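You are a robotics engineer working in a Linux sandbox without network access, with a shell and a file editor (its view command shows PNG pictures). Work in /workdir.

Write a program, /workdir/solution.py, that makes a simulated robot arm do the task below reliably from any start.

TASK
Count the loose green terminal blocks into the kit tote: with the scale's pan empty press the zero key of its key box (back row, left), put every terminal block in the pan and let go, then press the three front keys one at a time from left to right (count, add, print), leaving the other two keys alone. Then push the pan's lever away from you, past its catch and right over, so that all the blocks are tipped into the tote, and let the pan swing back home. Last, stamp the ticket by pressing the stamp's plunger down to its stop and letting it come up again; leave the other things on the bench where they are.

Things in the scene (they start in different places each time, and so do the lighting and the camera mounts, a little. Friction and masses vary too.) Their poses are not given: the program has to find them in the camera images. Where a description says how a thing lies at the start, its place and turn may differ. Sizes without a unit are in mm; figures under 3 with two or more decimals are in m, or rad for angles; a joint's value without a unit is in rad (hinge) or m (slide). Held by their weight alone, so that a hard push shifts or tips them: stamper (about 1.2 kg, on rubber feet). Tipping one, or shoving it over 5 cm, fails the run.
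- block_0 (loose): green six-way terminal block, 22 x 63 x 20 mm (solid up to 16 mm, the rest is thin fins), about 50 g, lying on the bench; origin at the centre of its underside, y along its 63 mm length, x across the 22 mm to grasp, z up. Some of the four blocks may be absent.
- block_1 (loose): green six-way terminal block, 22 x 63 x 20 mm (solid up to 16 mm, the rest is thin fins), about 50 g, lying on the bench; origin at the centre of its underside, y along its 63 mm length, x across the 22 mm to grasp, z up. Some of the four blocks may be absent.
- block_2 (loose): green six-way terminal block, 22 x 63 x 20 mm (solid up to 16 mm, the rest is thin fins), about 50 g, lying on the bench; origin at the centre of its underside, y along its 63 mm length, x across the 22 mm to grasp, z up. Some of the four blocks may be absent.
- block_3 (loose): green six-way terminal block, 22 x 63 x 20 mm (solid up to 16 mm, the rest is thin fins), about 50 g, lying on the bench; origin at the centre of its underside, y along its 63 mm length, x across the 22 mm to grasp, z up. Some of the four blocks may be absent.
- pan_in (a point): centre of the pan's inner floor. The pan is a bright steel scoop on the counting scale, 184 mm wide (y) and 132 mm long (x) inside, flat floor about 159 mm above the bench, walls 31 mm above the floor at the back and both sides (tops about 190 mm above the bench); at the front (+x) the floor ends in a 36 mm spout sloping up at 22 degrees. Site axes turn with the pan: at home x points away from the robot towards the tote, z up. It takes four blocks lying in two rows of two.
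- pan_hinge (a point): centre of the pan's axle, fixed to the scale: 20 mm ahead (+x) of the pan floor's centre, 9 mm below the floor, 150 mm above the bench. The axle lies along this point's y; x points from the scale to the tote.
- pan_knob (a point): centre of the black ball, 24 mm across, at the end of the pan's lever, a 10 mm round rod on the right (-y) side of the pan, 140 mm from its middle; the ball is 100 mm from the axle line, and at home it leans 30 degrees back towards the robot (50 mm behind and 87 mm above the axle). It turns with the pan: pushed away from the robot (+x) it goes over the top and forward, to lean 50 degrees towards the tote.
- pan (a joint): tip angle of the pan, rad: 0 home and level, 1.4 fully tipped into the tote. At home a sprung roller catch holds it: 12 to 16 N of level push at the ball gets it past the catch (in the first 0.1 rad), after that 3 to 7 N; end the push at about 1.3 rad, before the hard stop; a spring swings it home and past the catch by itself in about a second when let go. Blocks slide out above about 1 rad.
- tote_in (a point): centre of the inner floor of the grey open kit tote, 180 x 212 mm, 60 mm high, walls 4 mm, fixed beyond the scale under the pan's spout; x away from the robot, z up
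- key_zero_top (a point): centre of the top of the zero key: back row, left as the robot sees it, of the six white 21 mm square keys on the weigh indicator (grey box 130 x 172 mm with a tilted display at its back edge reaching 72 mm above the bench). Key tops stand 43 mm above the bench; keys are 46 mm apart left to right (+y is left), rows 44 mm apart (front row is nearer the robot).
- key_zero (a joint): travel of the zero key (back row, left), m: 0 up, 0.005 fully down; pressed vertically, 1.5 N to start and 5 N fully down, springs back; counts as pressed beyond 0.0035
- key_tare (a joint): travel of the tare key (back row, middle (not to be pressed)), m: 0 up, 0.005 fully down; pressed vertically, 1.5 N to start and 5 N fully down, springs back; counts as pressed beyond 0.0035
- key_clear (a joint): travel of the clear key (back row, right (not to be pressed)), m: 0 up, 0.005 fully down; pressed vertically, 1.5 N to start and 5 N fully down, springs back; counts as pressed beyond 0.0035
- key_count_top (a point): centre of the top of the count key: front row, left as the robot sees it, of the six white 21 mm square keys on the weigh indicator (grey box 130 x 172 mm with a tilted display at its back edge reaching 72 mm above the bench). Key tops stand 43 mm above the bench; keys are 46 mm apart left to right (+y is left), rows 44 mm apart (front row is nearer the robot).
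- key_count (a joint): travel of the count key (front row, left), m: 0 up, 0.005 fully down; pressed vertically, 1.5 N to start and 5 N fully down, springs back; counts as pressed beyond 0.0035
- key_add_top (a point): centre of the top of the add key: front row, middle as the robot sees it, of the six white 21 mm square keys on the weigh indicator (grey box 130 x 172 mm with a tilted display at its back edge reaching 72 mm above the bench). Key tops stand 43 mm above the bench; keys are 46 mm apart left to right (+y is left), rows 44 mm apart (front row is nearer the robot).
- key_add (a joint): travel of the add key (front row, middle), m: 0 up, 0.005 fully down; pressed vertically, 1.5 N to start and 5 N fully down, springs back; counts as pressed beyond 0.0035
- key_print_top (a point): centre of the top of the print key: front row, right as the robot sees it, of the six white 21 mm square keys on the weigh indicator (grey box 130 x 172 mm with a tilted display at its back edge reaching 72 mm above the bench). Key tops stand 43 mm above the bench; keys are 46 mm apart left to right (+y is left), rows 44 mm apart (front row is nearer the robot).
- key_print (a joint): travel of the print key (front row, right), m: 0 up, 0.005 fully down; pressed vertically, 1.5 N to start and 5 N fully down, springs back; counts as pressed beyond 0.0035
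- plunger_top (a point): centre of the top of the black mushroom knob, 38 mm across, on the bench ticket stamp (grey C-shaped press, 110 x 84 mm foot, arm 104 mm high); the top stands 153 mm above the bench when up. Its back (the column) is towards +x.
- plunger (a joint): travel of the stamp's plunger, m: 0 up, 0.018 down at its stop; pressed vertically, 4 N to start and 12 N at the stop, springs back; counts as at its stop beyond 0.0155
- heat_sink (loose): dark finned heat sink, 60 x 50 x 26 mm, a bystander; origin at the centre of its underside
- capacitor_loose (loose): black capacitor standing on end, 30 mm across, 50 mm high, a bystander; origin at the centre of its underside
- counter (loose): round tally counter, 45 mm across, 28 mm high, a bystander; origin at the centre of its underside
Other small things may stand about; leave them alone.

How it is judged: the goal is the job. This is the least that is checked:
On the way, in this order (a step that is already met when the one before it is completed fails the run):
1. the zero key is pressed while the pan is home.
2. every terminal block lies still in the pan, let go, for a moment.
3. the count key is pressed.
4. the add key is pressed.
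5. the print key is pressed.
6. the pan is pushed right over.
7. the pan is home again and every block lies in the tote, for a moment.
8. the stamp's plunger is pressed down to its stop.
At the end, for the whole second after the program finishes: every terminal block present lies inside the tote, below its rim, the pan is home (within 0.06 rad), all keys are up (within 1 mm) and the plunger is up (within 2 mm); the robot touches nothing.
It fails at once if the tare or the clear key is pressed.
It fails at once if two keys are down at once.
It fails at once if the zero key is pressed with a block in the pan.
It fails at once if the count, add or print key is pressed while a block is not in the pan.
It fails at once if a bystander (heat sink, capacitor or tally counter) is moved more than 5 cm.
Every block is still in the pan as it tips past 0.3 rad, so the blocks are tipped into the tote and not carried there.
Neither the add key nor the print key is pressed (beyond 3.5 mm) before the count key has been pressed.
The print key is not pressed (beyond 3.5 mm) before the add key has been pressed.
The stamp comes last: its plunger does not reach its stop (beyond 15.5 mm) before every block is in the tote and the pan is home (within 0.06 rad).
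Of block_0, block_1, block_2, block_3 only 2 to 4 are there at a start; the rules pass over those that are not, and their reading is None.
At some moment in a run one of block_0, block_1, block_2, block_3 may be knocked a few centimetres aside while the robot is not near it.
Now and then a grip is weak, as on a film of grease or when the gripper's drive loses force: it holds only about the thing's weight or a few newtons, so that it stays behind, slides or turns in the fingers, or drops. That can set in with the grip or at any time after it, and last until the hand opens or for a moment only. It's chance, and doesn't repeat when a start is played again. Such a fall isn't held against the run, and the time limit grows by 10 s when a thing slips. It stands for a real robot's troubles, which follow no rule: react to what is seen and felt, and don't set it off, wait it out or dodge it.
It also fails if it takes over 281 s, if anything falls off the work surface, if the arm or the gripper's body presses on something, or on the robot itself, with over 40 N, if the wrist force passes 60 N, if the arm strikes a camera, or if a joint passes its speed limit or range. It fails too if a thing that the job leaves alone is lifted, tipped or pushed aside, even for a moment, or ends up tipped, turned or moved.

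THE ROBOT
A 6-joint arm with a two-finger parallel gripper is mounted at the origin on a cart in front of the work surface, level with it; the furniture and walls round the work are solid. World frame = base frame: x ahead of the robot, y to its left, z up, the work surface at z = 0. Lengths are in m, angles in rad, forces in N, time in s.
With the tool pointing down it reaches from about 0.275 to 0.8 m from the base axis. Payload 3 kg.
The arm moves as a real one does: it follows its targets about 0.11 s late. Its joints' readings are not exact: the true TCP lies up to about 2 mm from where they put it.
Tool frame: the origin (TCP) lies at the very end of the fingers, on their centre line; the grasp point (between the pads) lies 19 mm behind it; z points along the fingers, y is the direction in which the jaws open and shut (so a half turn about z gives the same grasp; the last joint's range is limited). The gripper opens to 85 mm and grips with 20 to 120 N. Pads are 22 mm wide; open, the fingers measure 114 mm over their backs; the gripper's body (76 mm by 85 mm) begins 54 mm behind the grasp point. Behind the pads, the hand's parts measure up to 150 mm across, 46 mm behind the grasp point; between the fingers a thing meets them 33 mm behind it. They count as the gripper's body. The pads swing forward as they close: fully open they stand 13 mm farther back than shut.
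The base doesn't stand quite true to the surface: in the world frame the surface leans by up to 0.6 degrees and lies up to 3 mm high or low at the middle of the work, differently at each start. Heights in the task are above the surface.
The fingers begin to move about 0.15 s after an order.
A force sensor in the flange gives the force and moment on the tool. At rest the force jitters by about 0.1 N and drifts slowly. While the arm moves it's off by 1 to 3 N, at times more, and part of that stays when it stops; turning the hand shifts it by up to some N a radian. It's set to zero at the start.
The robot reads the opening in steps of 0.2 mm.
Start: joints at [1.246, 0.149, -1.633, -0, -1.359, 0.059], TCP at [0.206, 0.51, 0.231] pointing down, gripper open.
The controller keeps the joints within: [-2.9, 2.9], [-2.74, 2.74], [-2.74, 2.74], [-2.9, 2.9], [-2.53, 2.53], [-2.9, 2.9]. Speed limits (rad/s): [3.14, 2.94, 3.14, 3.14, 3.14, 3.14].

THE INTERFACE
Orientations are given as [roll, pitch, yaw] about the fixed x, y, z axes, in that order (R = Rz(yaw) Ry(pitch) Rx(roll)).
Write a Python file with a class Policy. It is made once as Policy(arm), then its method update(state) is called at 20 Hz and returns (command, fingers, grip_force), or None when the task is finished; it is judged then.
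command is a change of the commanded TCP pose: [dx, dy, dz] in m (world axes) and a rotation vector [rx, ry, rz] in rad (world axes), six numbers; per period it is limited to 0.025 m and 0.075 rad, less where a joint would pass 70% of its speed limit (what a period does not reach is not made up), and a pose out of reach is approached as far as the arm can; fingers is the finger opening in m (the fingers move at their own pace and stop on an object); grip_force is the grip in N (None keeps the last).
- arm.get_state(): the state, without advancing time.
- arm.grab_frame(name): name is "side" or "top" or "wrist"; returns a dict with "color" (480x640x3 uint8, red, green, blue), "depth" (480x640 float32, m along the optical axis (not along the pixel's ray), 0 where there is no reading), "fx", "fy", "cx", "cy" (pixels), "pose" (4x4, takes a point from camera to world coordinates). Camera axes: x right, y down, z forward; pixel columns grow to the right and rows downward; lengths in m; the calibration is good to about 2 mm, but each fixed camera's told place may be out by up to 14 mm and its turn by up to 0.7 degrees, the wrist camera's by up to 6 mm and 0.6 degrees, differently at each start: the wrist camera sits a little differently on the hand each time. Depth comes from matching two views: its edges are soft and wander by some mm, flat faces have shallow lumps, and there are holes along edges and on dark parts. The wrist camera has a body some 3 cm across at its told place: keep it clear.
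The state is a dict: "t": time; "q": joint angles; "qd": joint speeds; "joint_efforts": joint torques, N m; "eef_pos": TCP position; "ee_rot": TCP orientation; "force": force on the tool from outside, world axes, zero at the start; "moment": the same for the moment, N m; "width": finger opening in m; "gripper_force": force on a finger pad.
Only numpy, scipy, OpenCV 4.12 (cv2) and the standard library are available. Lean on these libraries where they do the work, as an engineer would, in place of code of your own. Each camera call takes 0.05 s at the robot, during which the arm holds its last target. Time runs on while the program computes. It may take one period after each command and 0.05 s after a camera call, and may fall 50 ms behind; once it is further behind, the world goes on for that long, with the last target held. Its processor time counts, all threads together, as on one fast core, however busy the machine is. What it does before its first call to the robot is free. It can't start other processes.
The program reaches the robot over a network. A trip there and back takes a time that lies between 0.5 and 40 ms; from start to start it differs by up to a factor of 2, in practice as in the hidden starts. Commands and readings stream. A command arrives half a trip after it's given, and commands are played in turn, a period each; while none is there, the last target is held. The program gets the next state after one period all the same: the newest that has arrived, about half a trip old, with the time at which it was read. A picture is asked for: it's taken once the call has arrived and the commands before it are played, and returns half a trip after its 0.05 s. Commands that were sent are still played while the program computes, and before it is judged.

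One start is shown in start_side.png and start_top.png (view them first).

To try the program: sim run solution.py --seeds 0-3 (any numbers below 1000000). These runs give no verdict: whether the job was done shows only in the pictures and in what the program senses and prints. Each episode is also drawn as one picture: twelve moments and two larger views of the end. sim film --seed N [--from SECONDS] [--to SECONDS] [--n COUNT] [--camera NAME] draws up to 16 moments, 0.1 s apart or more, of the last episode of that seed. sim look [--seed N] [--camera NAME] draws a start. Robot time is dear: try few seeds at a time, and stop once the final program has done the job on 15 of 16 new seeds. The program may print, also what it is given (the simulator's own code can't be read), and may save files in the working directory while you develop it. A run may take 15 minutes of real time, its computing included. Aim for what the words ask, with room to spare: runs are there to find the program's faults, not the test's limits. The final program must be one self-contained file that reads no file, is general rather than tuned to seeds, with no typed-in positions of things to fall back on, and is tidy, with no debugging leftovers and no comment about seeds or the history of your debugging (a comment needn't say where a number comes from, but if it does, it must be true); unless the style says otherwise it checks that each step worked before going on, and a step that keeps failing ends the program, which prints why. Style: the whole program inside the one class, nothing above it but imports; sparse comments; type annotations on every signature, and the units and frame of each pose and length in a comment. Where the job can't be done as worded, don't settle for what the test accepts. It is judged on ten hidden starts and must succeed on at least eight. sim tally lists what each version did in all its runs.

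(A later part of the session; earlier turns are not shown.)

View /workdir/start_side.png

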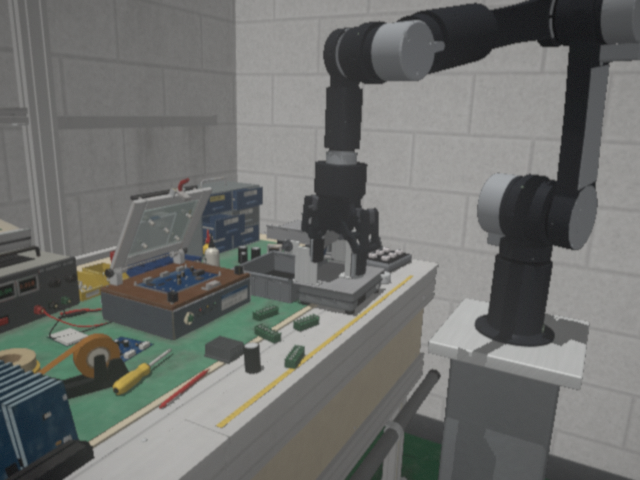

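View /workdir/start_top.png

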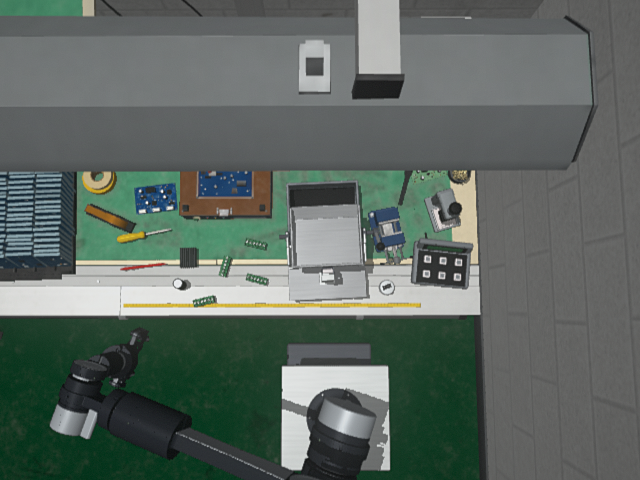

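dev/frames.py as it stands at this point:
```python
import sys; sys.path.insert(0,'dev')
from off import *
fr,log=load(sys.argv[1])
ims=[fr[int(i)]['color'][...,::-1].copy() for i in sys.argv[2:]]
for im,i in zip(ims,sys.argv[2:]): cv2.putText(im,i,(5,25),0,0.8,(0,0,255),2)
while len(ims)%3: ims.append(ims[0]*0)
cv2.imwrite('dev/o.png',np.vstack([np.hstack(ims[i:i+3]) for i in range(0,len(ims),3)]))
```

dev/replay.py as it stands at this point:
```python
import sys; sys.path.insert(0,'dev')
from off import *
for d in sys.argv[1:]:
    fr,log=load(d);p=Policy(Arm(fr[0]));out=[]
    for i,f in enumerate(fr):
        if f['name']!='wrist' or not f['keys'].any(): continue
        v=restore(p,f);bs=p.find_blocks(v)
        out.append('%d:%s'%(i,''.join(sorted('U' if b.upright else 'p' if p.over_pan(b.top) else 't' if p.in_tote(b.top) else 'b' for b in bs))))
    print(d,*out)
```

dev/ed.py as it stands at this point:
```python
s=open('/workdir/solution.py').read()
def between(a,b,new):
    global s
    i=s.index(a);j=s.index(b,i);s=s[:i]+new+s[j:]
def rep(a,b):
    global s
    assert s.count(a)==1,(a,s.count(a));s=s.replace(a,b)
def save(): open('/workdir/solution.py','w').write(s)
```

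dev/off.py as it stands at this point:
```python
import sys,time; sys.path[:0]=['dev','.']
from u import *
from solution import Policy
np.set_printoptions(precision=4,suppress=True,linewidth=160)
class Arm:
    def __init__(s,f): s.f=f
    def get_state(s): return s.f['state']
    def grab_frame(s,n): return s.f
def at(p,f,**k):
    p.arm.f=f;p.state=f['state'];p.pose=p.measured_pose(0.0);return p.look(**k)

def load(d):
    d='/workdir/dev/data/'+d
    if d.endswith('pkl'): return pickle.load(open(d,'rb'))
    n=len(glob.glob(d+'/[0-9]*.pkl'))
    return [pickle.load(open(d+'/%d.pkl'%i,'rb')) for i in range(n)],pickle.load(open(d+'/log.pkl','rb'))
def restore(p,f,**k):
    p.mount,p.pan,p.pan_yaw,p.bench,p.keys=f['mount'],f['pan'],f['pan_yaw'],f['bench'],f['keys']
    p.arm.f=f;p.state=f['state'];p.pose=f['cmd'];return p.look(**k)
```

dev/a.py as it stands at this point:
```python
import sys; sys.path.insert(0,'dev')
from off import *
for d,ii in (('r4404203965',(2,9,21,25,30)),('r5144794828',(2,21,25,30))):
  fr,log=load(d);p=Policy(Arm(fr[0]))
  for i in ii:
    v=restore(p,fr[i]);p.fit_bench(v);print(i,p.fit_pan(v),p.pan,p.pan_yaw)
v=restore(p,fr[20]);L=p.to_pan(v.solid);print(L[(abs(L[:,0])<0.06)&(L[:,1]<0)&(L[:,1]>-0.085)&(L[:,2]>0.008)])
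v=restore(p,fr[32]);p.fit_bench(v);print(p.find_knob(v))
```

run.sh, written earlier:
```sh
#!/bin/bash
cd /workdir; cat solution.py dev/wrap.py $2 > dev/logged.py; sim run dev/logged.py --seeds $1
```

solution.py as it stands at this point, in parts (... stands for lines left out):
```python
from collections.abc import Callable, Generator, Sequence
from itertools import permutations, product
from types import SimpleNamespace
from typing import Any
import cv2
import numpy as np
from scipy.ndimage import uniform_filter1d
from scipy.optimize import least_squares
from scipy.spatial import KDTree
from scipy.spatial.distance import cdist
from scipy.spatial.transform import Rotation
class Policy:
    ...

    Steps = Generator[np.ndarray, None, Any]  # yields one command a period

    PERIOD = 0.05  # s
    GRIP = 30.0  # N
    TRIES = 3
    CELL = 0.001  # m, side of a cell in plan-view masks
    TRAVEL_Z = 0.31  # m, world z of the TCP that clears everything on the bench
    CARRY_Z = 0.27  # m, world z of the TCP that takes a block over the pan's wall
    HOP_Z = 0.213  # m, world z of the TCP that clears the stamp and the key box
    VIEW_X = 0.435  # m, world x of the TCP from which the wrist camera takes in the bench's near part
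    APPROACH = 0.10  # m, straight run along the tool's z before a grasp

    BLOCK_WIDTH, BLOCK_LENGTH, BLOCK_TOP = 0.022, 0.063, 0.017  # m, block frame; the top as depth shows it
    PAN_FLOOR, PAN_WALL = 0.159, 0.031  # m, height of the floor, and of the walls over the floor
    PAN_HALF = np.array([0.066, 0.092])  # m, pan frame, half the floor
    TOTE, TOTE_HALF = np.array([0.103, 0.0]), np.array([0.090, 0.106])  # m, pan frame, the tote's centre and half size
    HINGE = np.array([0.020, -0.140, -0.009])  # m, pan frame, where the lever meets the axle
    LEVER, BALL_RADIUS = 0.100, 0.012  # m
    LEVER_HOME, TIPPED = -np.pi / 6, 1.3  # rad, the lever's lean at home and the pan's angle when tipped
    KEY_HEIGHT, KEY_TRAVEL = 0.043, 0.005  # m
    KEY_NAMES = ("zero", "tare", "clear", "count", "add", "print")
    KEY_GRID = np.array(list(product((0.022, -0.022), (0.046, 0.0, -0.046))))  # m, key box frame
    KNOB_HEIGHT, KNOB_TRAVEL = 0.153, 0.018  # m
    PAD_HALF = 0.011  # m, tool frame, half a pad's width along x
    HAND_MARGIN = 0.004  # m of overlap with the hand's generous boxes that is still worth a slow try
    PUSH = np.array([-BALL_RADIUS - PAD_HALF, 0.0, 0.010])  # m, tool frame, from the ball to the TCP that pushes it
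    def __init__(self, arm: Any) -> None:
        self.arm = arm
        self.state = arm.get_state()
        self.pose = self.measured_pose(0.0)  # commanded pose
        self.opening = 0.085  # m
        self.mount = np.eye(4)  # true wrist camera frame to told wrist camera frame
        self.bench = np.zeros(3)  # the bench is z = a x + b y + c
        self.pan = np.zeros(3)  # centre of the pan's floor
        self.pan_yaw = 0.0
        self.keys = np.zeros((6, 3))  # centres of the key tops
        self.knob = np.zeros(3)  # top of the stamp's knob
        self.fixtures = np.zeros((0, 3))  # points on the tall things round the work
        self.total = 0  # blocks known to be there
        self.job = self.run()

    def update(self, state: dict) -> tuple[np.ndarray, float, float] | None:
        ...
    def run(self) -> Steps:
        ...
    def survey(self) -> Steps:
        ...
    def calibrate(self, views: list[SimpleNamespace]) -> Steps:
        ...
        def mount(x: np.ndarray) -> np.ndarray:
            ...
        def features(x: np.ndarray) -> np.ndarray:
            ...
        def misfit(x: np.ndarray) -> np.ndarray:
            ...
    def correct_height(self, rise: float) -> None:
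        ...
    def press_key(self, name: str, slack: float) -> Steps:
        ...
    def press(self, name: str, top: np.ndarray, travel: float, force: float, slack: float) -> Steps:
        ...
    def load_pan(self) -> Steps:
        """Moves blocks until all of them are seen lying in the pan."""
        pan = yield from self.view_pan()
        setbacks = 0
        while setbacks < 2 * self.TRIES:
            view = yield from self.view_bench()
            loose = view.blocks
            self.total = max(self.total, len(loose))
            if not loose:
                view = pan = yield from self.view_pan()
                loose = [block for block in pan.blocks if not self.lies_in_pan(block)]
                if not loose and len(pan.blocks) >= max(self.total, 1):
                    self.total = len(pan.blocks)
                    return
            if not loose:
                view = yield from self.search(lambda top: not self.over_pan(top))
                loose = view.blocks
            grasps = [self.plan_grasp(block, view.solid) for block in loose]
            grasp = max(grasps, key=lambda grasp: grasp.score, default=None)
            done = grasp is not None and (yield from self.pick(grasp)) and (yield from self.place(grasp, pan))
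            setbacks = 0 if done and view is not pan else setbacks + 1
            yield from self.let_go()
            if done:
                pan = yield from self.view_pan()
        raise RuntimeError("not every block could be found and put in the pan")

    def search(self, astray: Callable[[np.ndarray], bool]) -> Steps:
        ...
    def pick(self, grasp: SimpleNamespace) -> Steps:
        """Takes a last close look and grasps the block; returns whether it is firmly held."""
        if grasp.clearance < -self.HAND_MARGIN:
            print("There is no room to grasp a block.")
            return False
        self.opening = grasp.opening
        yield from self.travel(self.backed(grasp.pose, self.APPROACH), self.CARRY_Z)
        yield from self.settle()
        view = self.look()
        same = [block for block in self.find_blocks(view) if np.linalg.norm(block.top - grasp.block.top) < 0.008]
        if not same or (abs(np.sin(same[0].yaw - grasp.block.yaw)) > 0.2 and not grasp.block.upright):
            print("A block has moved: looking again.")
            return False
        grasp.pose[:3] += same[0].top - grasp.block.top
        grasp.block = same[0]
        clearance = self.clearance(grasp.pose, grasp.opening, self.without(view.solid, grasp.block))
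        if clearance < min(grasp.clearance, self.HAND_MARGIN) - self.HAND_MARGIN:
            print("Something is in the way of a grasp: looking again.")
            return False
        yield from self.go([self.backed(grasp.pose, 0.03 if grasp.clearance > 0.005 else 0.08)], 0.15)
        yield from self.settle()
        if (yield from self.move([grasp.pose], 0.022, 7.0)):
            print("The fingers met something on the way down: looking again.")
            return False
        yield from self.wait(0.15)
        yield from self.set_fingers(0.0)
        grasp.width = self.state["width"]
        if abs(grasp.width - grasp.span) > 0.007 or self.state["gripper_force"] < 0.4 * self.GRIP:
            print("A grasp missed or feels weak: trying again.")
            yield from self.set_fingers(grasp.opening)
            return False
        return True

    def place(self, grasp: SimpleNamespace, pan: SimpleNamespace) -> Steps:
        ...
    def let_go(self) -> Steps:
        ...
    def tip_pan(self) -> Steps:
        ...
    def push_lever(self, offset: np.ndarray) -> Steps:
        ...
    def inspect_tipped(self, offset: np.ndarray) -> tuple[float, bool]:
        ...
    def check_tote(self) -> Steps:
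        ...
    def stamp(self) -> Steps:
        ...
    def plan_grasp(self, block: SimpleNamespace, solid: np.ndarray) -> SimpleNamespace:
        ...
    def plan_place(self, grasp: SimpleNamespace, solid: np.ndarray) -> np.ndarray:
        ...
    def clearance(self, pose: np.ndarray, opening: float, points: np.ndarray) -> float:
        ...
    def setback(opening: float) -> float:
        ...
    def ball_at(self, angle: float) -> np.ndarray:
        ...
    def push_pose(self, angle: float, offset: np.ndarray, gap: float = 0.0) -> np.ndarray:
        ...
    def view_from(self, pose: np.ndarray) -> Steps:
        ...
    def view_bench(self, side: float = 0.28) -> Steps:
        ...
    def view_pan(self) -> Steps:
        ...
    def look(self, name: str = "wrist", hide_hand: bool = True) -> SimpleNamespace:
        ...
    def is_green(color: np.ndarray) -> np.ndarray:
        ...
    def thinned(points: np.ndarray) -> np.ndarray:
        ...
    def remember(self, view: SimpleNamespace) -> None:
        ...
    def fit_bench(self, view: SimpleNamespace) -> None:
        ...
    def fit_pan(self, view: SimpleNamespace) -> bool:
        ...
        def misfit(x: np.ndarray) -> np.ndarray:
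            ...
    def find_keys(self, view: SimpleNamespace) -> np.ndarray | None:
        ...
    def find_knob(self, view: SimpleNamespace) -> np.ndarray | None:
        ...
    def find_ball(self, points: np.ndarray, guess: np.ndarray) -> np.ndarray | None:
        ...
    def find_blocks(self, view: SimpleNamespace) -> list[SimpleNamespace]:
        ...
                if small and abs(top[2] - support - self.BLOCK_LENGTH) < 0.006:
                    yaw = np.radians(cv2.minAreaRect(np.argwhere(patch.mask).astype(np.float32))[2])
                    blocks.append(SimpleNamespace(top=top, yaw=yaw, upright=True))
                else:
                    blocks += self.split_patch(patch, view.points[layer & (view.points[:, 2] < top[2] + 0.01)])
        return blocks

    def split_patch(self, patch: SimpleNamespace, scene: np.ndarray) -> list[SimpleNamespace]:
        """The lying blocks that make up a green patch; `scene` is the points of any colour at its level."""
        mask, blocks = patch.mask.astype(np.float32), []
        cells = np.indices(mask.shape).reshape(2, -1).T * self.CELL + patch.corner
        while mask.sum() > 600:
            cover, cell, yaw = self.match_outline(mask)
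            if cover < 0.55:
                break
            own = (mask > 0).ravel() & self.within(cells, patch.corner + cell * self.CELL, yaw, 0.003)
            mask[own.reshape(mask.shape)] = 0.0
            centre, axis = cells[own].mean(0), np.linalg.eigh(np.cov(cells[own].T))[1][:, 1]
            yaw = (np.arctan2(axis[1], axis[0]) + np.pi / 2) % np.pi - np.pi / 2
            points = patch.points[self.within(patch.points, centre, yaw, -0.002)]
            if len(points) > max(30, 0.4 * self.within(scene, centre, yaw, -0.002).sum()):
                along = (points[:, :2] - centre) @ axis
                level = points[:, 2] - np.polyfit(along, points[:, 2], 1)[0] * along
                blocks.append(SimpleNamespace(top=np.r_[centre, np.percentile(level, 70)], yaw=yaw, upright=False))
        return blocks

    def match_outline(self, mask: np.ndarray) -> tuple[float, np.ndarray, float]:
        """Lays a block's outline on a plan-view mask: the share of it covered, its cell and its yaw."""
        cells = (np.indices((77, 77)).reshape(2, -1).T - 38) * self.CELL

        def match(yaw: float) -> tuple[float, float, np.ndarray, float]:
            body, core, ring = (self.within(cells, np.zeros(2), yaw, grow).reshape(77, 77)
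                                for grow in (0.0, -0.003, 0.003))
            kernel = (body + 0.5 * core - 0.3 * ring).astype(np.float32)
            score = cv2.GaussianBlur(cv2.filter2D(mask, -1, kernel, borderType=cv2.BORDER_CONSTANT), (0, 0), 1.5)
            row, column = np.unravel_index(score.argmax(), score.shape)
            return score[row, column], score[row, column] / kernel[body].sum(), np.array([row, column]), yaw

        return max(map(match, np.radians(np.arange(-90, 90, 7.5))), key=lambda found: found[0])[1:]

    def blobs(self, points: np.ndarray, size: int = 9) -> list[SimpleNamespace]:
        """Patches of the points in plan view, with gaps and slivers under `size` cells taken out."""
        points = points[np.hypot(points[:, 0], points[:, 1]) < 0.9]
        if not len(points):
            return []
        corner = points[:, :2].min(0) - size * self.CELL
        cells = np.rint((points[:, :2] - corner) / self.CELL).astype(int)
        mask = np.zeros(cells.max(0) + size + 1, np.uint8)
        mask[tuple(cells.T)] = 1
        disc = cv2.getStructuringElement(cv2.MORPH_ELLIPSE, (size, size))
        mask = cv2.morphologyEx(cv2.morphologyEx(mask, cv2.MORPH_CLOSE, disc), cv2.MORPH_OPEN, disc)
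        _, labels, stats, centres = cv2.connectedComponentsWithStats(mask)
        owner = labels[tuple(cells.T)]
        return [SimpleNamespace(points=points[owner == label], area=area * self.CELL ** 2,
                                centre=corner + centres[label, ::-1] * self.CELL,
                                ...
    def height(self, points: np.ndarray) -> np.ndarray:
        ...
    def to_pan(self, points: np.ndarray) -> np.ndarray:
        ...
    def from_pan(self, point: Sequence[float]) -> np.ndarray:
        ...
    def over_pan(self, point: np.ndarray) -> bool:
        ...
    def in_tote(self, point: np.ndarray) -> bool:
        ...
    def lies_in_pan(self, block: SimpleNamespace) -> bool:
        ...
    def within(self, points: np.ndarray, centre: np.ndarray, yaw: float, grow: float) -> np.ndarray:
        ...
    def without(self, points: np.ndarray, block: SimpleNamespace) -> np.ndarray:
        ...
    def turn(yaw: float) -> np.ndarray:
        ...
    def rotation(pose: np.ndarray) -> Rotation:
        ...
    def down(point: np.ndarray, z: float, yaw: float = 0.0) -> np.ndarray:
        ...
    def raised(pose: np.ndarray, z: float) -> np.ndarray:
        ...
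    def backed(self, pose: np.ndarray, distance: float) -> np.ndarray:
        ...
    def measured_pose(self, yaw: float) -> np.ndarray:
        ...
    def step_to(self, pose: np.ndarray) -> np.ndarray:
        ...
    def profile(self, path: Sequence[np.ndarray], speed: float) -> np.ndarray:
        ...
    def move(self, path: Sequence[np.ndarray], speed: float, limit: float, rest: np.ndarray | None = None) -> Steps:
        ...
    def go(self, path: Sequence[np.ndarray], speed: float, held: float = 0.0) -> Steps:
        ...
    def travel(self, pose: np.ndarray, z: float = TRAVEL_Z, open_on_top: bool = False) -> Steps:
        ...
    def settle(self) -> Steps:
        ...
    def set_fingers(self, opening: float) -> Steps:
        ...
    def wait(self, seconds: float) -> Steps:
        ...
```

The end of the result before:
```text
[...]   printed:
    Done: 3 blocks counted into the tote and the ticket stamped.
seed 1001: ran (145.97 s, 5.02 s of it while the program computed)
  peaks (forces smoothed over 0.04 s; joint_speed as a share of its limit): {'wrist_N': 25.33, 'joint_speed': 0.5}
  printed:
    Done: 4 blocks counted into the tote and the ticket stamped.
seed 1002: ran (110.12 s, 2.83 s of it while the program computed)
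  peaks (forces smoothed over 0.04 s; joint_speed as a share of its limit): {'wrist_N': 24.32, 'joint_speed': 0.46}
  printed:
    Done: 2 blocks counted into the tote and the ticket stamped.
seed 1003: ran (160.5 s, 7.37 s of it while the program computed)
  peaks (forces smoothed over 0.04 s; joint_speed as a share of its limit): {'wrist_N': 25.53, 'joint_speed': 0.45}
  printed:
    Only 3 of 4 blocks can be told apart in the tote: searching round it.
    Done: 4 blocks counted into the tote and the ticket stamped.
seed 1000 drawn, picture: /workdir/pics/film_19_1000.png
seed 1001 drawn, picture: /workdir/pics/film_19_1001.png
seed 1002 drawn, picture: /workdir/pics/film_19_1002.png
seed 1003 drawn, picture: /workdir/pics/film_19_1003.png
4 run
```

```bash
cd /workdir; cat > dev/check.py <<'E'
import sys,subprocess,cv2,numpy as np,glob
def pic(*a): return cv2.imread(subprocess.run(['sim',*map(str,a)],capture_output=True,text=True).stdout.split('picture: ')[1].strip())
rows=[]
for arg in sys.argv[1:]:
    seed,t=arg.split(':');t=float(t)
    a=pic('look','--seed',seed,'--camera','top')
    e=cv2.resize(cv2.imread(sorted(glob.glob(f'pics/film_*_{seed}.png'))[-1])[675:,600:],(640,480))
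    w=pic('film','--seed',seed,'--from',t-1.5,'--to',t,'--n',2,'--camera','wrist')
    c=[cv2.resize(x[150:325,130:500],(592,280),interpolation=cv2.INTER_CUBIC) for x in (a,e)]
    h,W=w.shape[:2];w=w[:,:min(W,2*h*4//3)];w=cv2.resize(w,(746,280))
    cv2.putText(c[0],seed,(5,22),0,0.8,(0,0,255),2);rows.append(np.hstack(c+[w]))
cv2.imwrite('dev/o.png',np.vstack(rows))
E
python3 dev/check.py 1000:113.5 1001:133.7 1002:97.8 1003:134.5
```

View /workdir/dev/o.png

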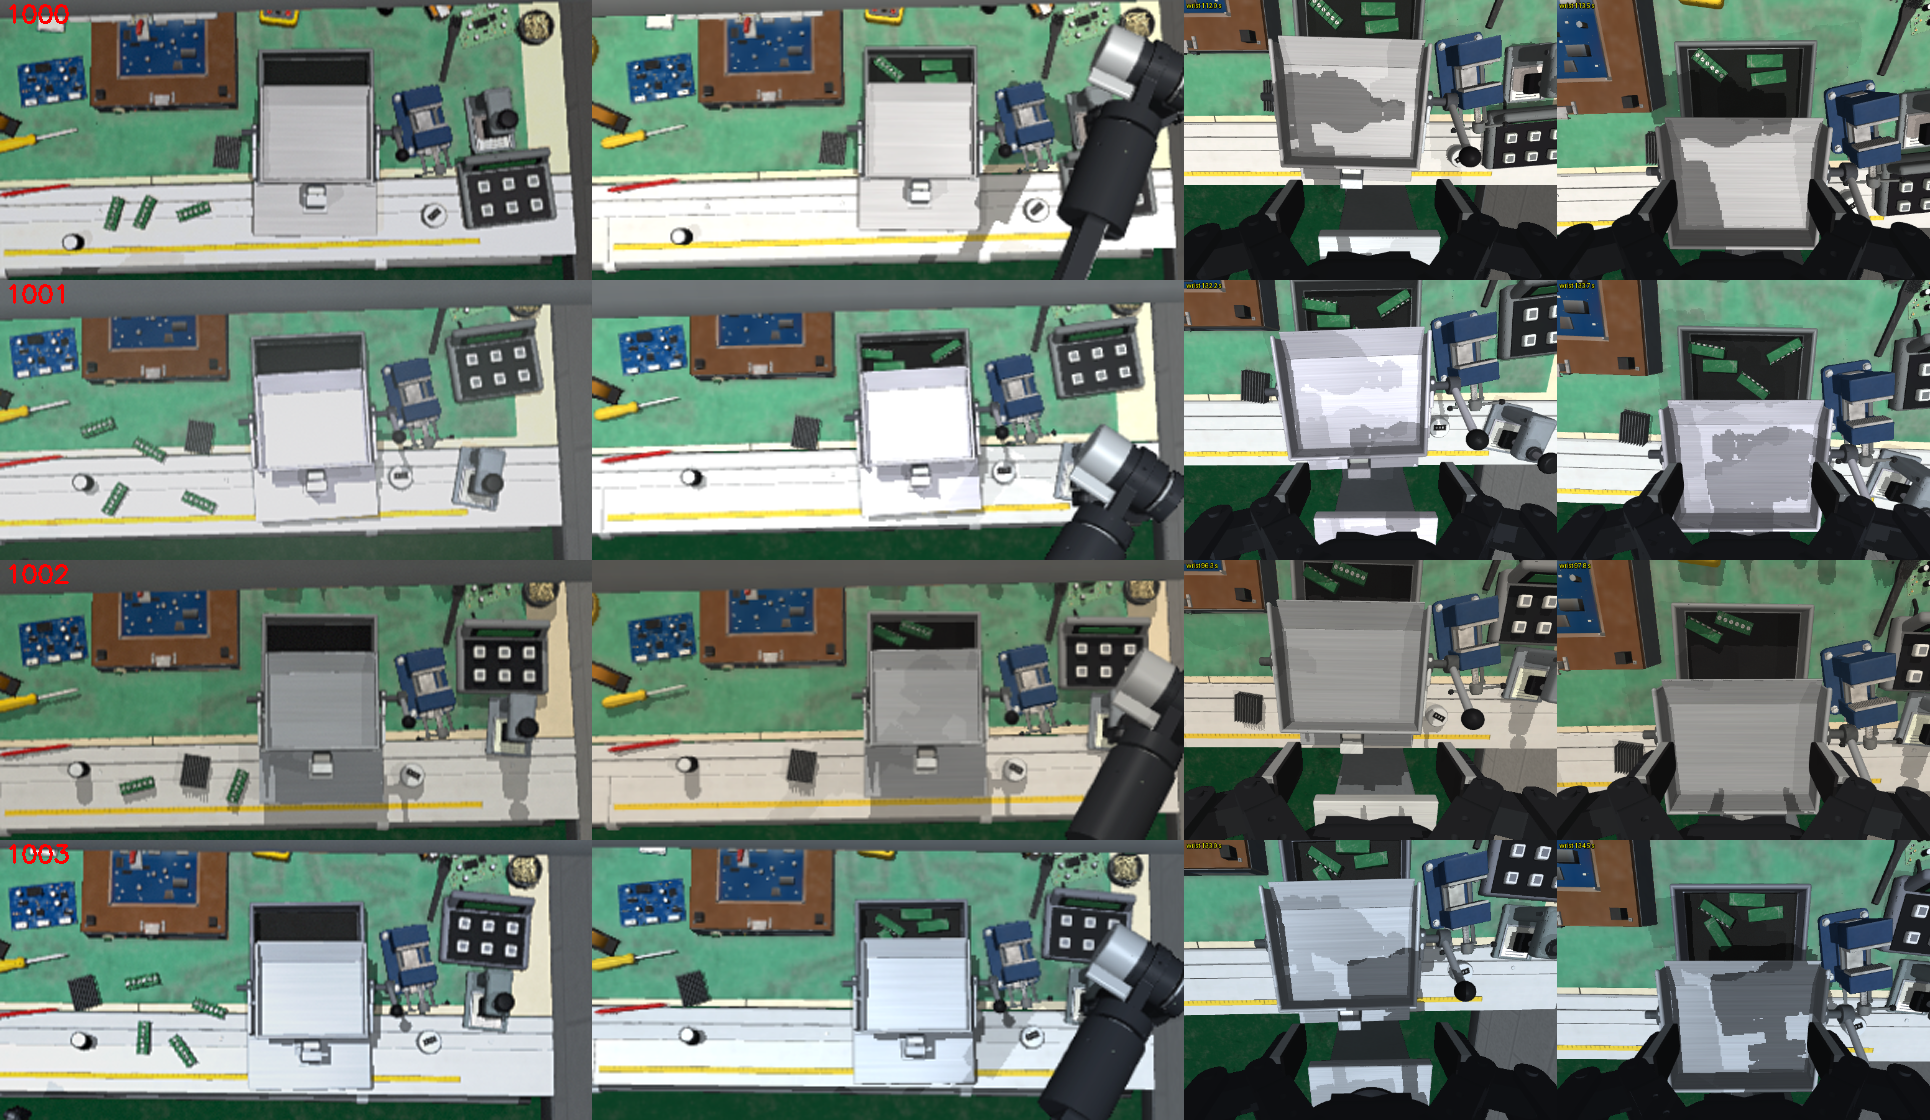

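```bash
cd /workdir; sim run solution.py --seeds 1004-1009
```

```text
seed 1004: ran (106.82 s, 3.38 s of it while the program computed)
  peaks (forces smoothed over 0.04 s; joint_speed as a share of its limit): {'wrist_N': 24.35, 'joint_speed': 0.42}
  printed:
    Done: 2 blocks counted into the tote and the ticket stamped.
seed 1005: ran (109.62 s, 2.98 s of it while the program computed)
  peaks (forces smoothed over 0.04 s; joint_speed as a share of its limit): {'wrist_N': 26.99, 'joint_speed': 0.56}
  printed:
    Done: 2 blocks counted into the tote and the ticket stamped.
seed 1006: ran (125.07 s, 4.53 s of it while the program computed)
  peaks (forces smoothed over 0.04 s; joint_speed as a share of its limit): {'wrist_N': 24.08, 'joint_speed': 0.44}
  printed:
    Done: 3 blocks counted into the tote and the ticket stamped.
seed 1007: ran (106.02 s, 2.29 s of it while the program computed)
  peaks (forces smoothed over 0.04 s; joint_speed as a share of its limit): {'wrist_N': 24.88, 'joint_speed': 0.45}
  printed:
    Done: 2 blocks counted into the tote and the ticket stamped.
seed 1008: ran (145.88 s, 4.83 s of it while the program computed)
  peaks (forces smoothed over 0.04 s; joint_speed as a share of its limit): {'wrist_N': 26.21, 'joint_speed': 0.45}
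  printed:
    Done: 4 blocks counted into the tote and the ticket stamped.
seed 1009: ran (54.54 s, 2.9 s of it while the program computed)
  peaks (forces smoothed over 0.04 s; joint_speed as a share of its limit): {'wrist_N': 15.14, 'joint_speed': 0.42}
  printed:
    A block has moved: looking again.
    A block has moved: looking again.
    A block has moved: looking again.
    A block has moved: looking again.
    A block has moved: looking again.
    A block has moved: looking again.
    Stopped: not every block could be found and put in the pan.
seed 1004 drawn, picture: /workdir/pics/film_25_1004.png
seed 1005 drawn, picture: /workdir/pics/film_25_1005.png
seed 1006 drawn, picture: /workdir/pics/film_25_1006.png
seed 1007 drawn, picture: /workdir/pics/film_25_1007.png
seed 1008 drawn, picture: /workdir/pics/film_25_1008.png
seed 1009 drawn, picture: /workdir/pics/film_25_1009.png
6 run
```

```bash
cd /workdir; dev/run.sh 1009 | tee dev/last.txt; d=$(grep -o 'r[0-9]\{9,\}' dev/last.txt); python3 dev/frames.py $d 1 10 11; python3 dev/replay.py $d
```

View /workdir/dev/o.png

```text
seed 1009: ran (110.03 s, 2.34 s of it while the program computed)
  peaks (forces smoothed over 0.04 s; joint_speed as a share of its limit): {'wrist_N': 22.87, 'joint_speed': 0.42}
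  printed:
    /workdir/dev/data/r6425282979
    2.1 [f1] bench [[393.0, 392.0, 20.0], [462.0, 363.0, 19.0]]
    4.3 [f2] pan [0.5089 0.0333 0.1595] -0.024 []
    14.1 [f7] mount [ 2.8699 -1.8939 -0.5397] [ 0.0103  0.0013 -0.0004] total 2
    20.4 [f7] zero key depth 5.4 yaw -0.00 clr 0.021
    23.5 [f9] pan [0.5139 0.0306 0.1581] -0.017 []
    25.4 [f10] bench [[425.0, 358.0, 18.0], [475.0, 359.0, 18.0]]
    A block has moved: looking again.
    27.2 [f11] pick False [ 0.4246  0.3579  0.0051  3.1416  0.     -0.1314] clr 0.0100 0.042 None
    30.1 [f12] bench [[453.0, 356.0, 18.0]]
    35.2 [f13] pick True [ 0.4386  0.3556  0.0047  3.1416  0.     -0.0225] clr 0.0087 0.033 0.021762
    42.2 [f14] place True [-0.027  -0.028   0.0047] [ 3.1416  0.     -1.5878] w 0.0218
    46.2 [f15] pan [0.5139 0.0305 0.1582] -0.020 [[-26.0, -15.0, 17.0]]
    48.1 [f16] bench [[475.0, 359.0, 18.0]]
    53.9 [f17] pick True [0.4752 0.3565 0.0049 3.1416 0.     1.3914] clr 0.0100 0.042 0.021018
    60.7 [f18] place True [ 0.027  -0.045   0.0047] [3.1416 0.     1.5511] w 0.0210
    64.6 [f19] pan [0.514  0.0308 0.1583] -0.017 [[-26.0, -16.0, 17.0], [26.0, -44.0, 16.0]]
    66.4 [f20] bench []
    68.2 [f21] pan [0.5138 0.0303 0.1583] -0.017 [[-26.0, -15.0, 17.0], [26.0, -43.0, 16.0]]
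    74.5 [f21] count key depth 4.9 yaw 0.00 clr 0.016
    78.1 [f21] add key depth 4.5 yaw 0.00 clr 0.041
    81.7 [f21] print key depth 4.4 yaw 0.00 clr 0.040
    85.0 [f22] pan [0.514  0.0304 0.1583] -0.022 [[-27.0, -15.0, 17.0], [26.0, -43.0, 16.0]]
    85.0 [f22] ball [-0.   0.1 -2.3]
    92.7 [f23] ball [ 0.2 -0.8  0.3]
    92.7 [f23] tipped (np.float64(1.2992743876095738), np.True_)
    95.7 [f24] pan [0.5141 0.0302 0.1581] -0.020 []
    97.0 [f25] tote ok
    107.2 [f26] stamp's plunger depth 17.6 yaw -0.00 clr 0.014
    Done: 2 blocks counted into the tote and the ticket stamped.
seed 1009 drawn, picture: /workdir/pics/film_26_1009.png
1 run
r6425282979 5: 6: 7: 8: 9:bb 10:bb 11:b 12:b 13:b 14: 15:bp 16:b 17:b 18:p 19:pp 20: 21:pp 22:pp 23:t 24:tt 25:tt 26: 27:
```

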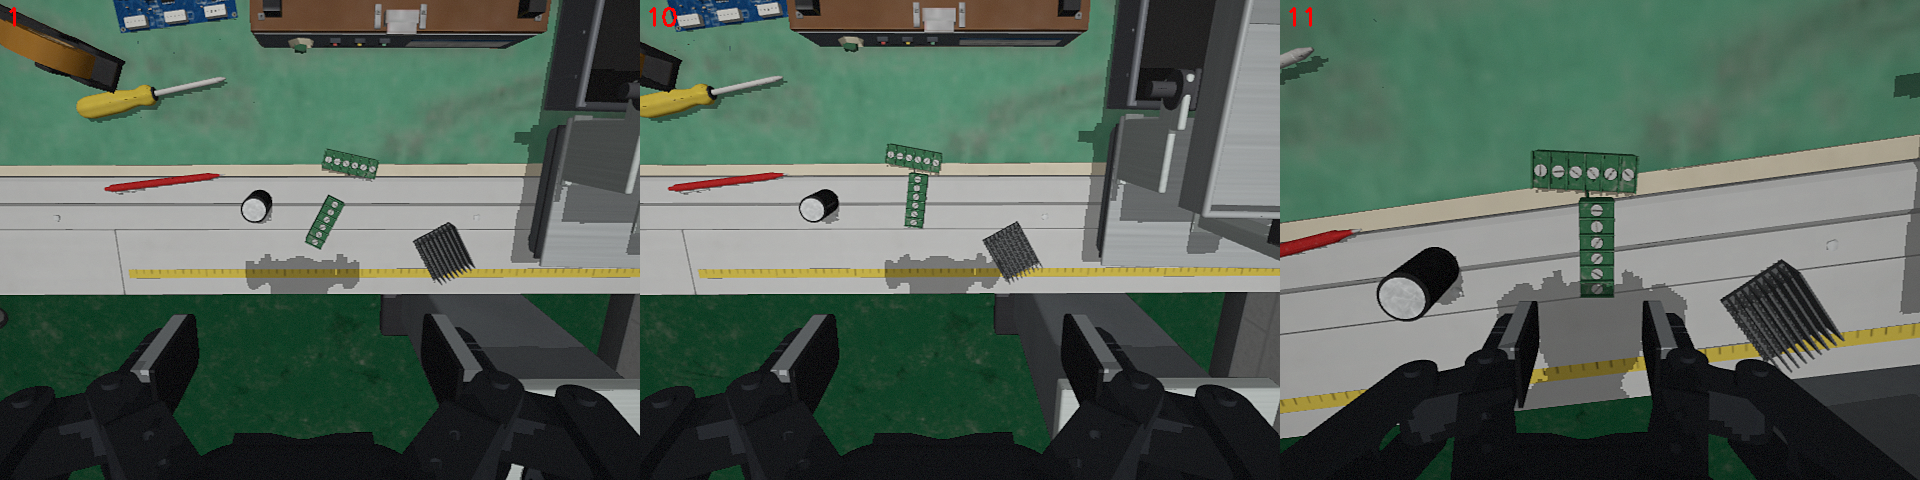

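```bash
cd /workdir; cp solution.py dev/v1.py; python3 - <<'E'
import sys; sys.path.insert(0,'dev')
from ed import *
between('    def split_patch','    def blobs','''    def split_patch(self, patch: SimpleNamespace, scene: np.ndarray) -> list[SimpleNamespace]:
        """The lying blocks that make up a green patch; `scene` is the points of any colour at its level."""
        if patch.area < 0.0006:
            return []
        count = int(np.clip(patch.area / (self.BLOCK_WIDTH * self.BLOCK_LENGTH) + 0.55, 1, 4))
        cells, green = np.indices(patch.mask.shape).reshape(2, -1).T * self.CELL + patch.corner, patch.mask.ravel()
        taken, outlines = np.zeros((count, len(cells)), bool), {}
        # Blocks that touch are fitted in turns, each drawn most to the cells that the others leave.
        for index in list(range(count)) * (3 if count > 1 else 1):
            taken[index] = False
            weights = (green * np.where(taken.any(0), 0.35, 1.0)).astype(np.float32).reshape(patch.mask.shape)
            cell, yaw = self.match_outline(weights)
            outlines[index] = patch.corner + cell * self.CELL, yaw
            taken[index] = self.within(cells, *outlines[index], 0.0)
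        blocks = []
        for index, outline in outlines.items():
            others = np.delete(taken, index, 0).any(0)
            own = cells[green & (taken[index] | (self.within(cells, *outline, 0.003) & ~others))]
            if (green & taken[index] & ~others).sum() * self.CELL ** 2 < 0.5 * self.BLOCK_WIDTH * self.BLOCK_LENGTH:
                continue
            centre, axis = own.mean(0), np.linalg.eigh(np.cov(own.T))[1][:, 1]
            yaw = (np.arctan2(axis[1], axis[0]) + np.pi / 2) % np.pi - np.pi / 2
            points = patch.points[self.within(patch.points, centre, yaw, -0.002)]
            if len(points) > max(30, 0.4 * self.within(scene, centre, yaw, -0.002).sum()):
                along = (points[:, :2] - centre) @ axis
                level = points[:, 2] - np.polyfit(along, points[:, 2], 1)[0] * along
                blocks.append(SimpleNamespace(top=np.r_[centre, np.percentile(level, 70)], yaw=yaw, upright=False))
        return blocks

    def outline_kernel(self, yaw: float) -> np.ndarray:
        """Plan-view weights that reward cells inside a block's outline and punish those just outside it."""
        cells = (np.indices((77, 77)).reshape(2, -1).T - 38) * self.CELL
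        body, core, ring = (self.within(cells, np.zeros(2), yaw, grow) for grow in (0.0, -0.003, 0.003))
        kernel = (body + 0.3 * core - 0.3 * ring).astype(np.float32).reshape(77, 77)
        return cv2.GaussianBlur(kernel / kernel.sum(), (0, 0), 1.0)

    def match_outline(self, weights: np.ndarray) -> tuple[np.ndarray, float]:
        """The cell and yaw at which a block's outline lies best on a plan view."""
        scores = np.array([cv2.filter2D(weights, -1, kernel, borderType=cv2.BORDER_CONSTANT) for kernel in self.kernels])
        best, *cell = np.unravel_index(scores.argmax(), scores.shape)
        return np.array(cell), self.OUTLINE_YAWS[best]

''')
rep('''        self.arm = arm
''','''        self.kernels = [self.outline_kernel(yaw) for yaw in self.OUTLINE_YAWS]
        self.arm = arm
''')
rep('''    TRAVEL_Z =''','''    OUTLINE_YAWS = np.radians(np.arange(-90, 90, 6))  # rad, turns at which a block's outline is tried
    TRAVEL_Z =''')
rep('''            grasps = [self.plan_grasp(block, view.solid) for block in loose]
            grasp = max(grasps, key=lambda grasp: grasp.score, default=None)
            done = grasp is not None and (yield from self.pick(grasp)) and (yield from self.place(grasp, pan))
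''','''            grasp = yield from self.approach(loose, view.solid)
            done = grasp is not None and (yield from self.pick(grasp)) and (yield from self.place(grasp, pan))
''')
between('    def pick(','        yield from self.go([self.backed(grasp.pose, 0.03','''    def approach(self, blocks: list[SimpleNamespace], solid: np.ndarray) -> Steps:
        """Goes above the easiest block; returns a grasp that a close look bears out, or None."""
        for _ in range(self.TRIES):
            grasp = max((self.plan_grasp(block, solid) for block in blocks), key=lambda plan: plan.score, default=None)
            if grasp is None or grasp.clearance < -self.HAND_MARGIN:
                print("No block is in sight with room to grasp it.")
                return None
            self.opening = grasp.opening
            yield from self.travel(self.backed(grasp.pose, self.APPROACH), self.CARRY_Z)
            yield from self.settle()
            view, before = self.look(), grasp.block
            blocks = [block for block in self.find_blocks(view) if np.linalg.norm(block.top - before.top) < 0.1]
            blocks = sorted(blocks, key=lambda block: np.linalg.norm(block.top - before.top))[:1]
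            for block in blocks:
                shift = block.top - before.top
                grasp.block, grasp.pose[:3] = block, grasp.pose[:3] + shift
                clearance = self.clearance(grasp.pose, grasp.opening, self.without(view.solid, block))
                if (np.linalg.norm(shift) < 0.008 and (block.upright or abs(np.sin(block.yaw - before.yaw)) < 0.2)
                        and clearance > min(grasp.clearance, self.HAND_MARGIN) - self.HAND_MARGIN):
                    return grasp
            print("A block is not as it was seen before: planning again.")
            solid = np.vstack([solid[~self.within(solid, before.top, before.yaw, 0.006)], view.solid])
        return None

    def pick(self, grasp: SimpleNamespace) -> Steps:
        """Goes down and grasps the block; returns whether it is firmly held."""
''')
save()
E
cat > dev/a.py <<'E'
import sys; sys.path.insert(0,'dev')
from off import *
from types import SimpleNamespace as N
fr,log=load('r6425282979');p=Policy(Arm(fr[0]))
for i in (1,10,11,12,13,16):
    v=restore(p,fr[i]);p.fit_bench(v);t=time.time();print(i,[(b.top,round(b.yaw,2)) for b in p.find_blocks(v)],time.time()-t,[round(b.area*1e6) for b in p.blobs(v.points[v.green&(p.height(v.points)>0.01)])])
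rng=np.random.default_rng(0);G=np.indices((260,260)).reshape(2,-1).T*0.001+[0.3,0.2]
for n in (2,3,4):
  bad=0;T=0
  for trial in range(60):
    bl=[(np.array([0.43,0.33]),rng.uniform(-1.57,1.57))];M=p.within(G,*bl[0],0)
    while len(bl)<n:
        c0,y0=bl[rng.integers(len(bl))];y=y0+(rng.integers(2)*np.pi/2+rng.normal()*0.04 if rng.random()<0.7 else rng.uniform(0,3.14));a=rng.uniform(0,6.28)
        for r in np.arange(0.02,0.12,0.002):
            c=c0+r*np.array([np.cos(a),np.sin(a)]);m=p.within(G,c,y,0)
            if not (m&M).any(): break
        if abs(c-[0.43,0.33]).max()<0.09: bl.append((c,y));M|=m
    P=np.c_[G[M]+rng.normal(size=(M.sum(),2))*0.0004,np.full(M.sum(),0.017)];t=time.time()
    f=sum((p.split_patch(q,P) for q in p.blobs(P)),[]);T+=time.time()-t
    ok=len(f)==n and all(any(np.linalg.norm(b.top[:2]-c)<0.005 and abs(np.sin(b.yaw-y))<0.15 for b in f) for c,y in bl)
    if not ok: bad+=1;print('  ',n,len(f),[round(1000*min(np.linalg.norm(b.top[:2]-c) for b in f)) for c,y in bl])
  print(n,'bad',bad,T/60)
E
python3 dev/a.py; python3 dev/replay.py r4404203965 r5144794828 r5144825955 r4911330585 r4404460599
```

```text
1 [(array([0.3926, 0.3924, 0.02  ]), np.float64(-0.47)), (array([0.4625, 0.3634, 0.0189]), np.float64(1.32))] 0.1833338737487793 [1307, 1301]
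10 [(array([0.4745, 0.359 , 0.018 ]), np.float64(1.37)), (array([0.4246, 0.3579, 0.0184]), np.float64(-0.13))] 0.6650652885437012 [2698]
11 [(array([0.4747, 0.3583, 0.0177]), np.float64(1.35)), (array([0.4262, 0.3574, 0.018 ]), np.float64(-0.13))] 0.7226223945617676 [2966]
12 [(array([0.4267, 0.3576, 0.0186]), np.float64(-0.13)), (array([0.4739, 0.3585, 0.0181]), np.float64(1.36))] 0.7088584899902344 [2764]
13 [(array([0.4747, 0.3581, 0.0178]), np.float64(1.37)), (array([0.4246, 0.3572, 0.0181]), np.float64(-0.13))] 0.7097418308258057 [3027]
16 [(array([0.475 , 0.3589, 0.0181]), np.float64(1.39))] 0.09281468391418457 [1353]
2 bad 0 0.7065010269482931
3 bad 0 1.234782079855601
4 bad 0 2.066887629032135
r4404203965 5: 6: 7: 8: 9: 10:bbbb 11:bb 12:bbbb 13:bbb 14:bbbb 15:bbb 16:bbb 17:bbb 18:bb 19:bb 20:pp 21:ppp 22:b 23:b 24:ppp 25:pppp 26: 27:pppp 28:pppp 29:ttt 30:ttt 31:ttt 32:tttt 33: 34:tttt 35: 36:ttt 37: 38: 39: 40:
r5144794828 5: 6: 7: 8: 9: 10:bbbb 11:b 12: 13:bbbp 14:bbbp 15:bbb 16:p 17:bbpp 18:bbpp 19:b 20:pp 21:bpppp 22:bpp 23:b 24:pppp 25:ppppp 26:pp 27:ppppp 28:ppppp 29:tt 30:tttt 31:tttt 32: 33:
r5144825955 5: 6: 7: 8: 9: 10:bbbb 11:bbb 12: 13:bbp 14:bbbp 15:b 16:b 17:bpp 18:bbp 19:b 20:p 21:ppp 22:bp 23:b 24:pp 25:pppp 26:p 27:pppp 28:pppp 29:tttt 30:ttt 31:tttt 32: 33:
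r4911330585 5: 6: 7: 8: 9:b 10:bb 11:bb 12:Ub 13:b 14:U 15:U 16:U 17: 18:p 19: 20:p 21:p 22:pt 23: 24:p 25:p 26:pt 27: 28:p 29:p 30:pt 31: 32:p 33:p 34:pt 35: 36:p 37:p 38:pt 39: 40:p 41:p 42:pt
r4404460599 5: 6: 7: 8: 9:bbb 10:bbbb 11:bbb 12:bbbb 13:bbbb 14:bbbb 15:bbb 16:bbb 17:b 18:bb 19:bb 20:pp 21:bppp 22:b 23:b 24:ppp 25:pppp 26: 27:pppp 28:pppp 29:ttt 30:tt 31:tttt 32: 33:
```

```bash
cd /workdir; python3 - <<'E'
import sys; sys.path.insert(0,'dev')
from ed import *
between('        count = int(np.clip(patch.area','        blocks = []\n        for index, outline','''        cells, green = np.indices(patch.mask.shape).reshape(2, -1).T * self.CELL + patch.corner, patch.mask.ravel()
        taken, outlines = np.zeros((4, len(cells)), bool), {}
        # Outlines are added until they explain the patch, and refitted in turns to the cells that the others leave.
        for new in range(4):
            for index in [new] + list(range(new + 1)) * min(new, 2):
                taken[index] = False
                weights = (green * np.where(taken.any(0), 0.35, 1.0)).astype(np.float32).reshape(patch.mask.shape)
                cell, yaw = self.match_outline(weights)
                outlines[index] = patch.corner + cell * self.CELL, yaw
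                taken[index] = self.within(cells, *outlines[index], 0.0)
            explained = np.any([self.within(patch.points, *outline, 0.002) for outline in outlines.values()], 0).mean()
            if 1.0 - explained < 0.35 * explained / len(outlines):
                break
''')
rep('''        scores = np.array([cv2.filter2D(weights, -1, kernel, borderType=cv2.BORDER_CONSTANT) for kernel in self.kernels])
''','''        scores = np.array([cv2.filter2D(weights, -1, kernel, borderType=cv2.BORDER_CONSTANT)
                           for kernel in self.kernels])
''')
save()
E
awk 'length>120{print FILENAME": "FNR": "length}' solution.py; python3 dev/a.py; python3 dev/replay.py r4404203965 r5144794828 r5144825955 r4911330585 r4404460599 r5144794421 r5144794251 run_1799224188793419773.pkl run_1799224231991602933.pkl
```

```text
1 [(array([0.3926, 0.3924, 0.02  ]), np.float64(-0.47)), (array([0.4625, 0.3634, 0.0189]), np.float64(1.32))] 0.2516465187072754 [1307, 1301]
10 [(array([0.4745, 0.359 , 0.018 ]), np.float64(1.37)), (array([0.4246, 0.3579, 0.0184]), np.float64(-0.13))] 0.4937586784362793 [2698]
11 [(array([0.4747, 0.3583, 0.0177]), np.float64(1.35)), (array([0.4262, 0.3574, 0.018 ]), np.float64(-0.13))] 0.6122896671295166 [2966]
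12 [(array([0.4267, 0.3576, 0.0186]), np.float64(-0.13)), (array([0.4739, 0.3585, 0.0181]), np.float64(1.36))] 0.6041691303253174 [2764]
13 [(array([0.4747, 0.3581, 0.0178]), np.float64(1.37)), (array([0.4246, 0.3572, 0.0181]), np.float64(-0.13))] 0.5569357872009277 [3027]
16 [(array([0.475 , 0.3589, 0.0181]), np.float64(1.39))] 0.12818169593811035 [1353]
2 bad 0 0.5362754464149475
3 bad 0 1.6650455156962076
4 bad 0 3.152094884713491
r4404203965 5: 6: 7: 8: 9: 10:bbbb 11:bb 12:bbbb 13:bbb 14:bbbb 15:bbb 16:bbb 17:bbb 18:bb 19:bb 20:pp 21:ppp 22:b 23:b 24:ppp 25:pppp 26: 27:pppp 28:pppp 29:ttt 30:ttt 31:ttt 32:tttt 33: 34:tttt 35: 36:ttt 37: 38: 39: 40:
r5144794828 5: 6: 7: 8: 9: 10:bbbb 11:b 12: 13:bbbp 14:bbbp 15:bbb 16:p 17:bbpp 18:bbpp 19:b 20:pp 21:bppp 22:bppp 23:b 24:ppp 25:pppp 26:pp 27:pppp 28:pppp 29:t 30:tttt 31:tttt 32: 33:
r5144825955 5: 6: 7: 8: 9: 10:bbbb 11:bbb 12: 13:bbp 14:bbbp 15:b 16:b 17:bpp 18:bbp 19:b 20:p 21:ppp 22:bp 23:b 24:pp 25:pppp 26:p 27:pppp 28:pppp 29:tttt 30:ttt 31:tttt 32: 33:
r4911330585 5: 6: 7: 8: 9:b 10:bb 11:bb 12:Ub 13:b 14:U 15:U 16:U 17: 18:p 19: 20:p 21:p 22:pt 23: 24:p 25:p 26:pt 27: 28:p 29:p 30:pt 31: 32:p 33:p 34:pt 35: 36:p 37:p 38:pt 39: 40:p 41:p 42:pt
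r4404460599 5: 6: 7: 8: 9:bbb 10:bbbb 11:bbb 12:bbbb 13:bbbb 14:bbbb 15:bbb 16:bbb 17:b 18:bb 19:bb 20:pp 21:bppp 22:b 23:b 24:ppp 25:pppp 26: 27:pppp 28:pppp 29:ttt 30:tt 31:tttt 32: 33:
r5144794421 4: 5: 6: 7: 8:b 9:bb 10:bb 11:bb 12:bb 13: 14:p 15:b 16:b 17:p 18:pp 19: 20:pp 21:pp 22:t 23:tt 24:tt 25: 26:
r5144794251 5: 6: 7: 8: 9: 10:bb 11:b 12: 13:p 14:bp 15:b 16:p 17:pp 18:pp 19:pp 20:pp 21:t 22:tt 23:tt 24: 25:
run_1799224188793419773.pkl 5: 6: 7: 8: 9: 10:bb 11:bb 12: 13:p 14:b 15:b 16: 17:pp 18: 19:pp 20:pp 21:t 22:tt 23:tt 24: 25:
run_1799224231991602933.pkl 5: 6: 7: 8: 9:bb 10:bbb 11:bb 12: 13:bp 14:bb 15:bb 16: 17:pp 18:b 19:b 20: 21:ppp 22: 23:ppp 24:ppp 25:tt 26:ttt 27:ttt 28: 29:
```

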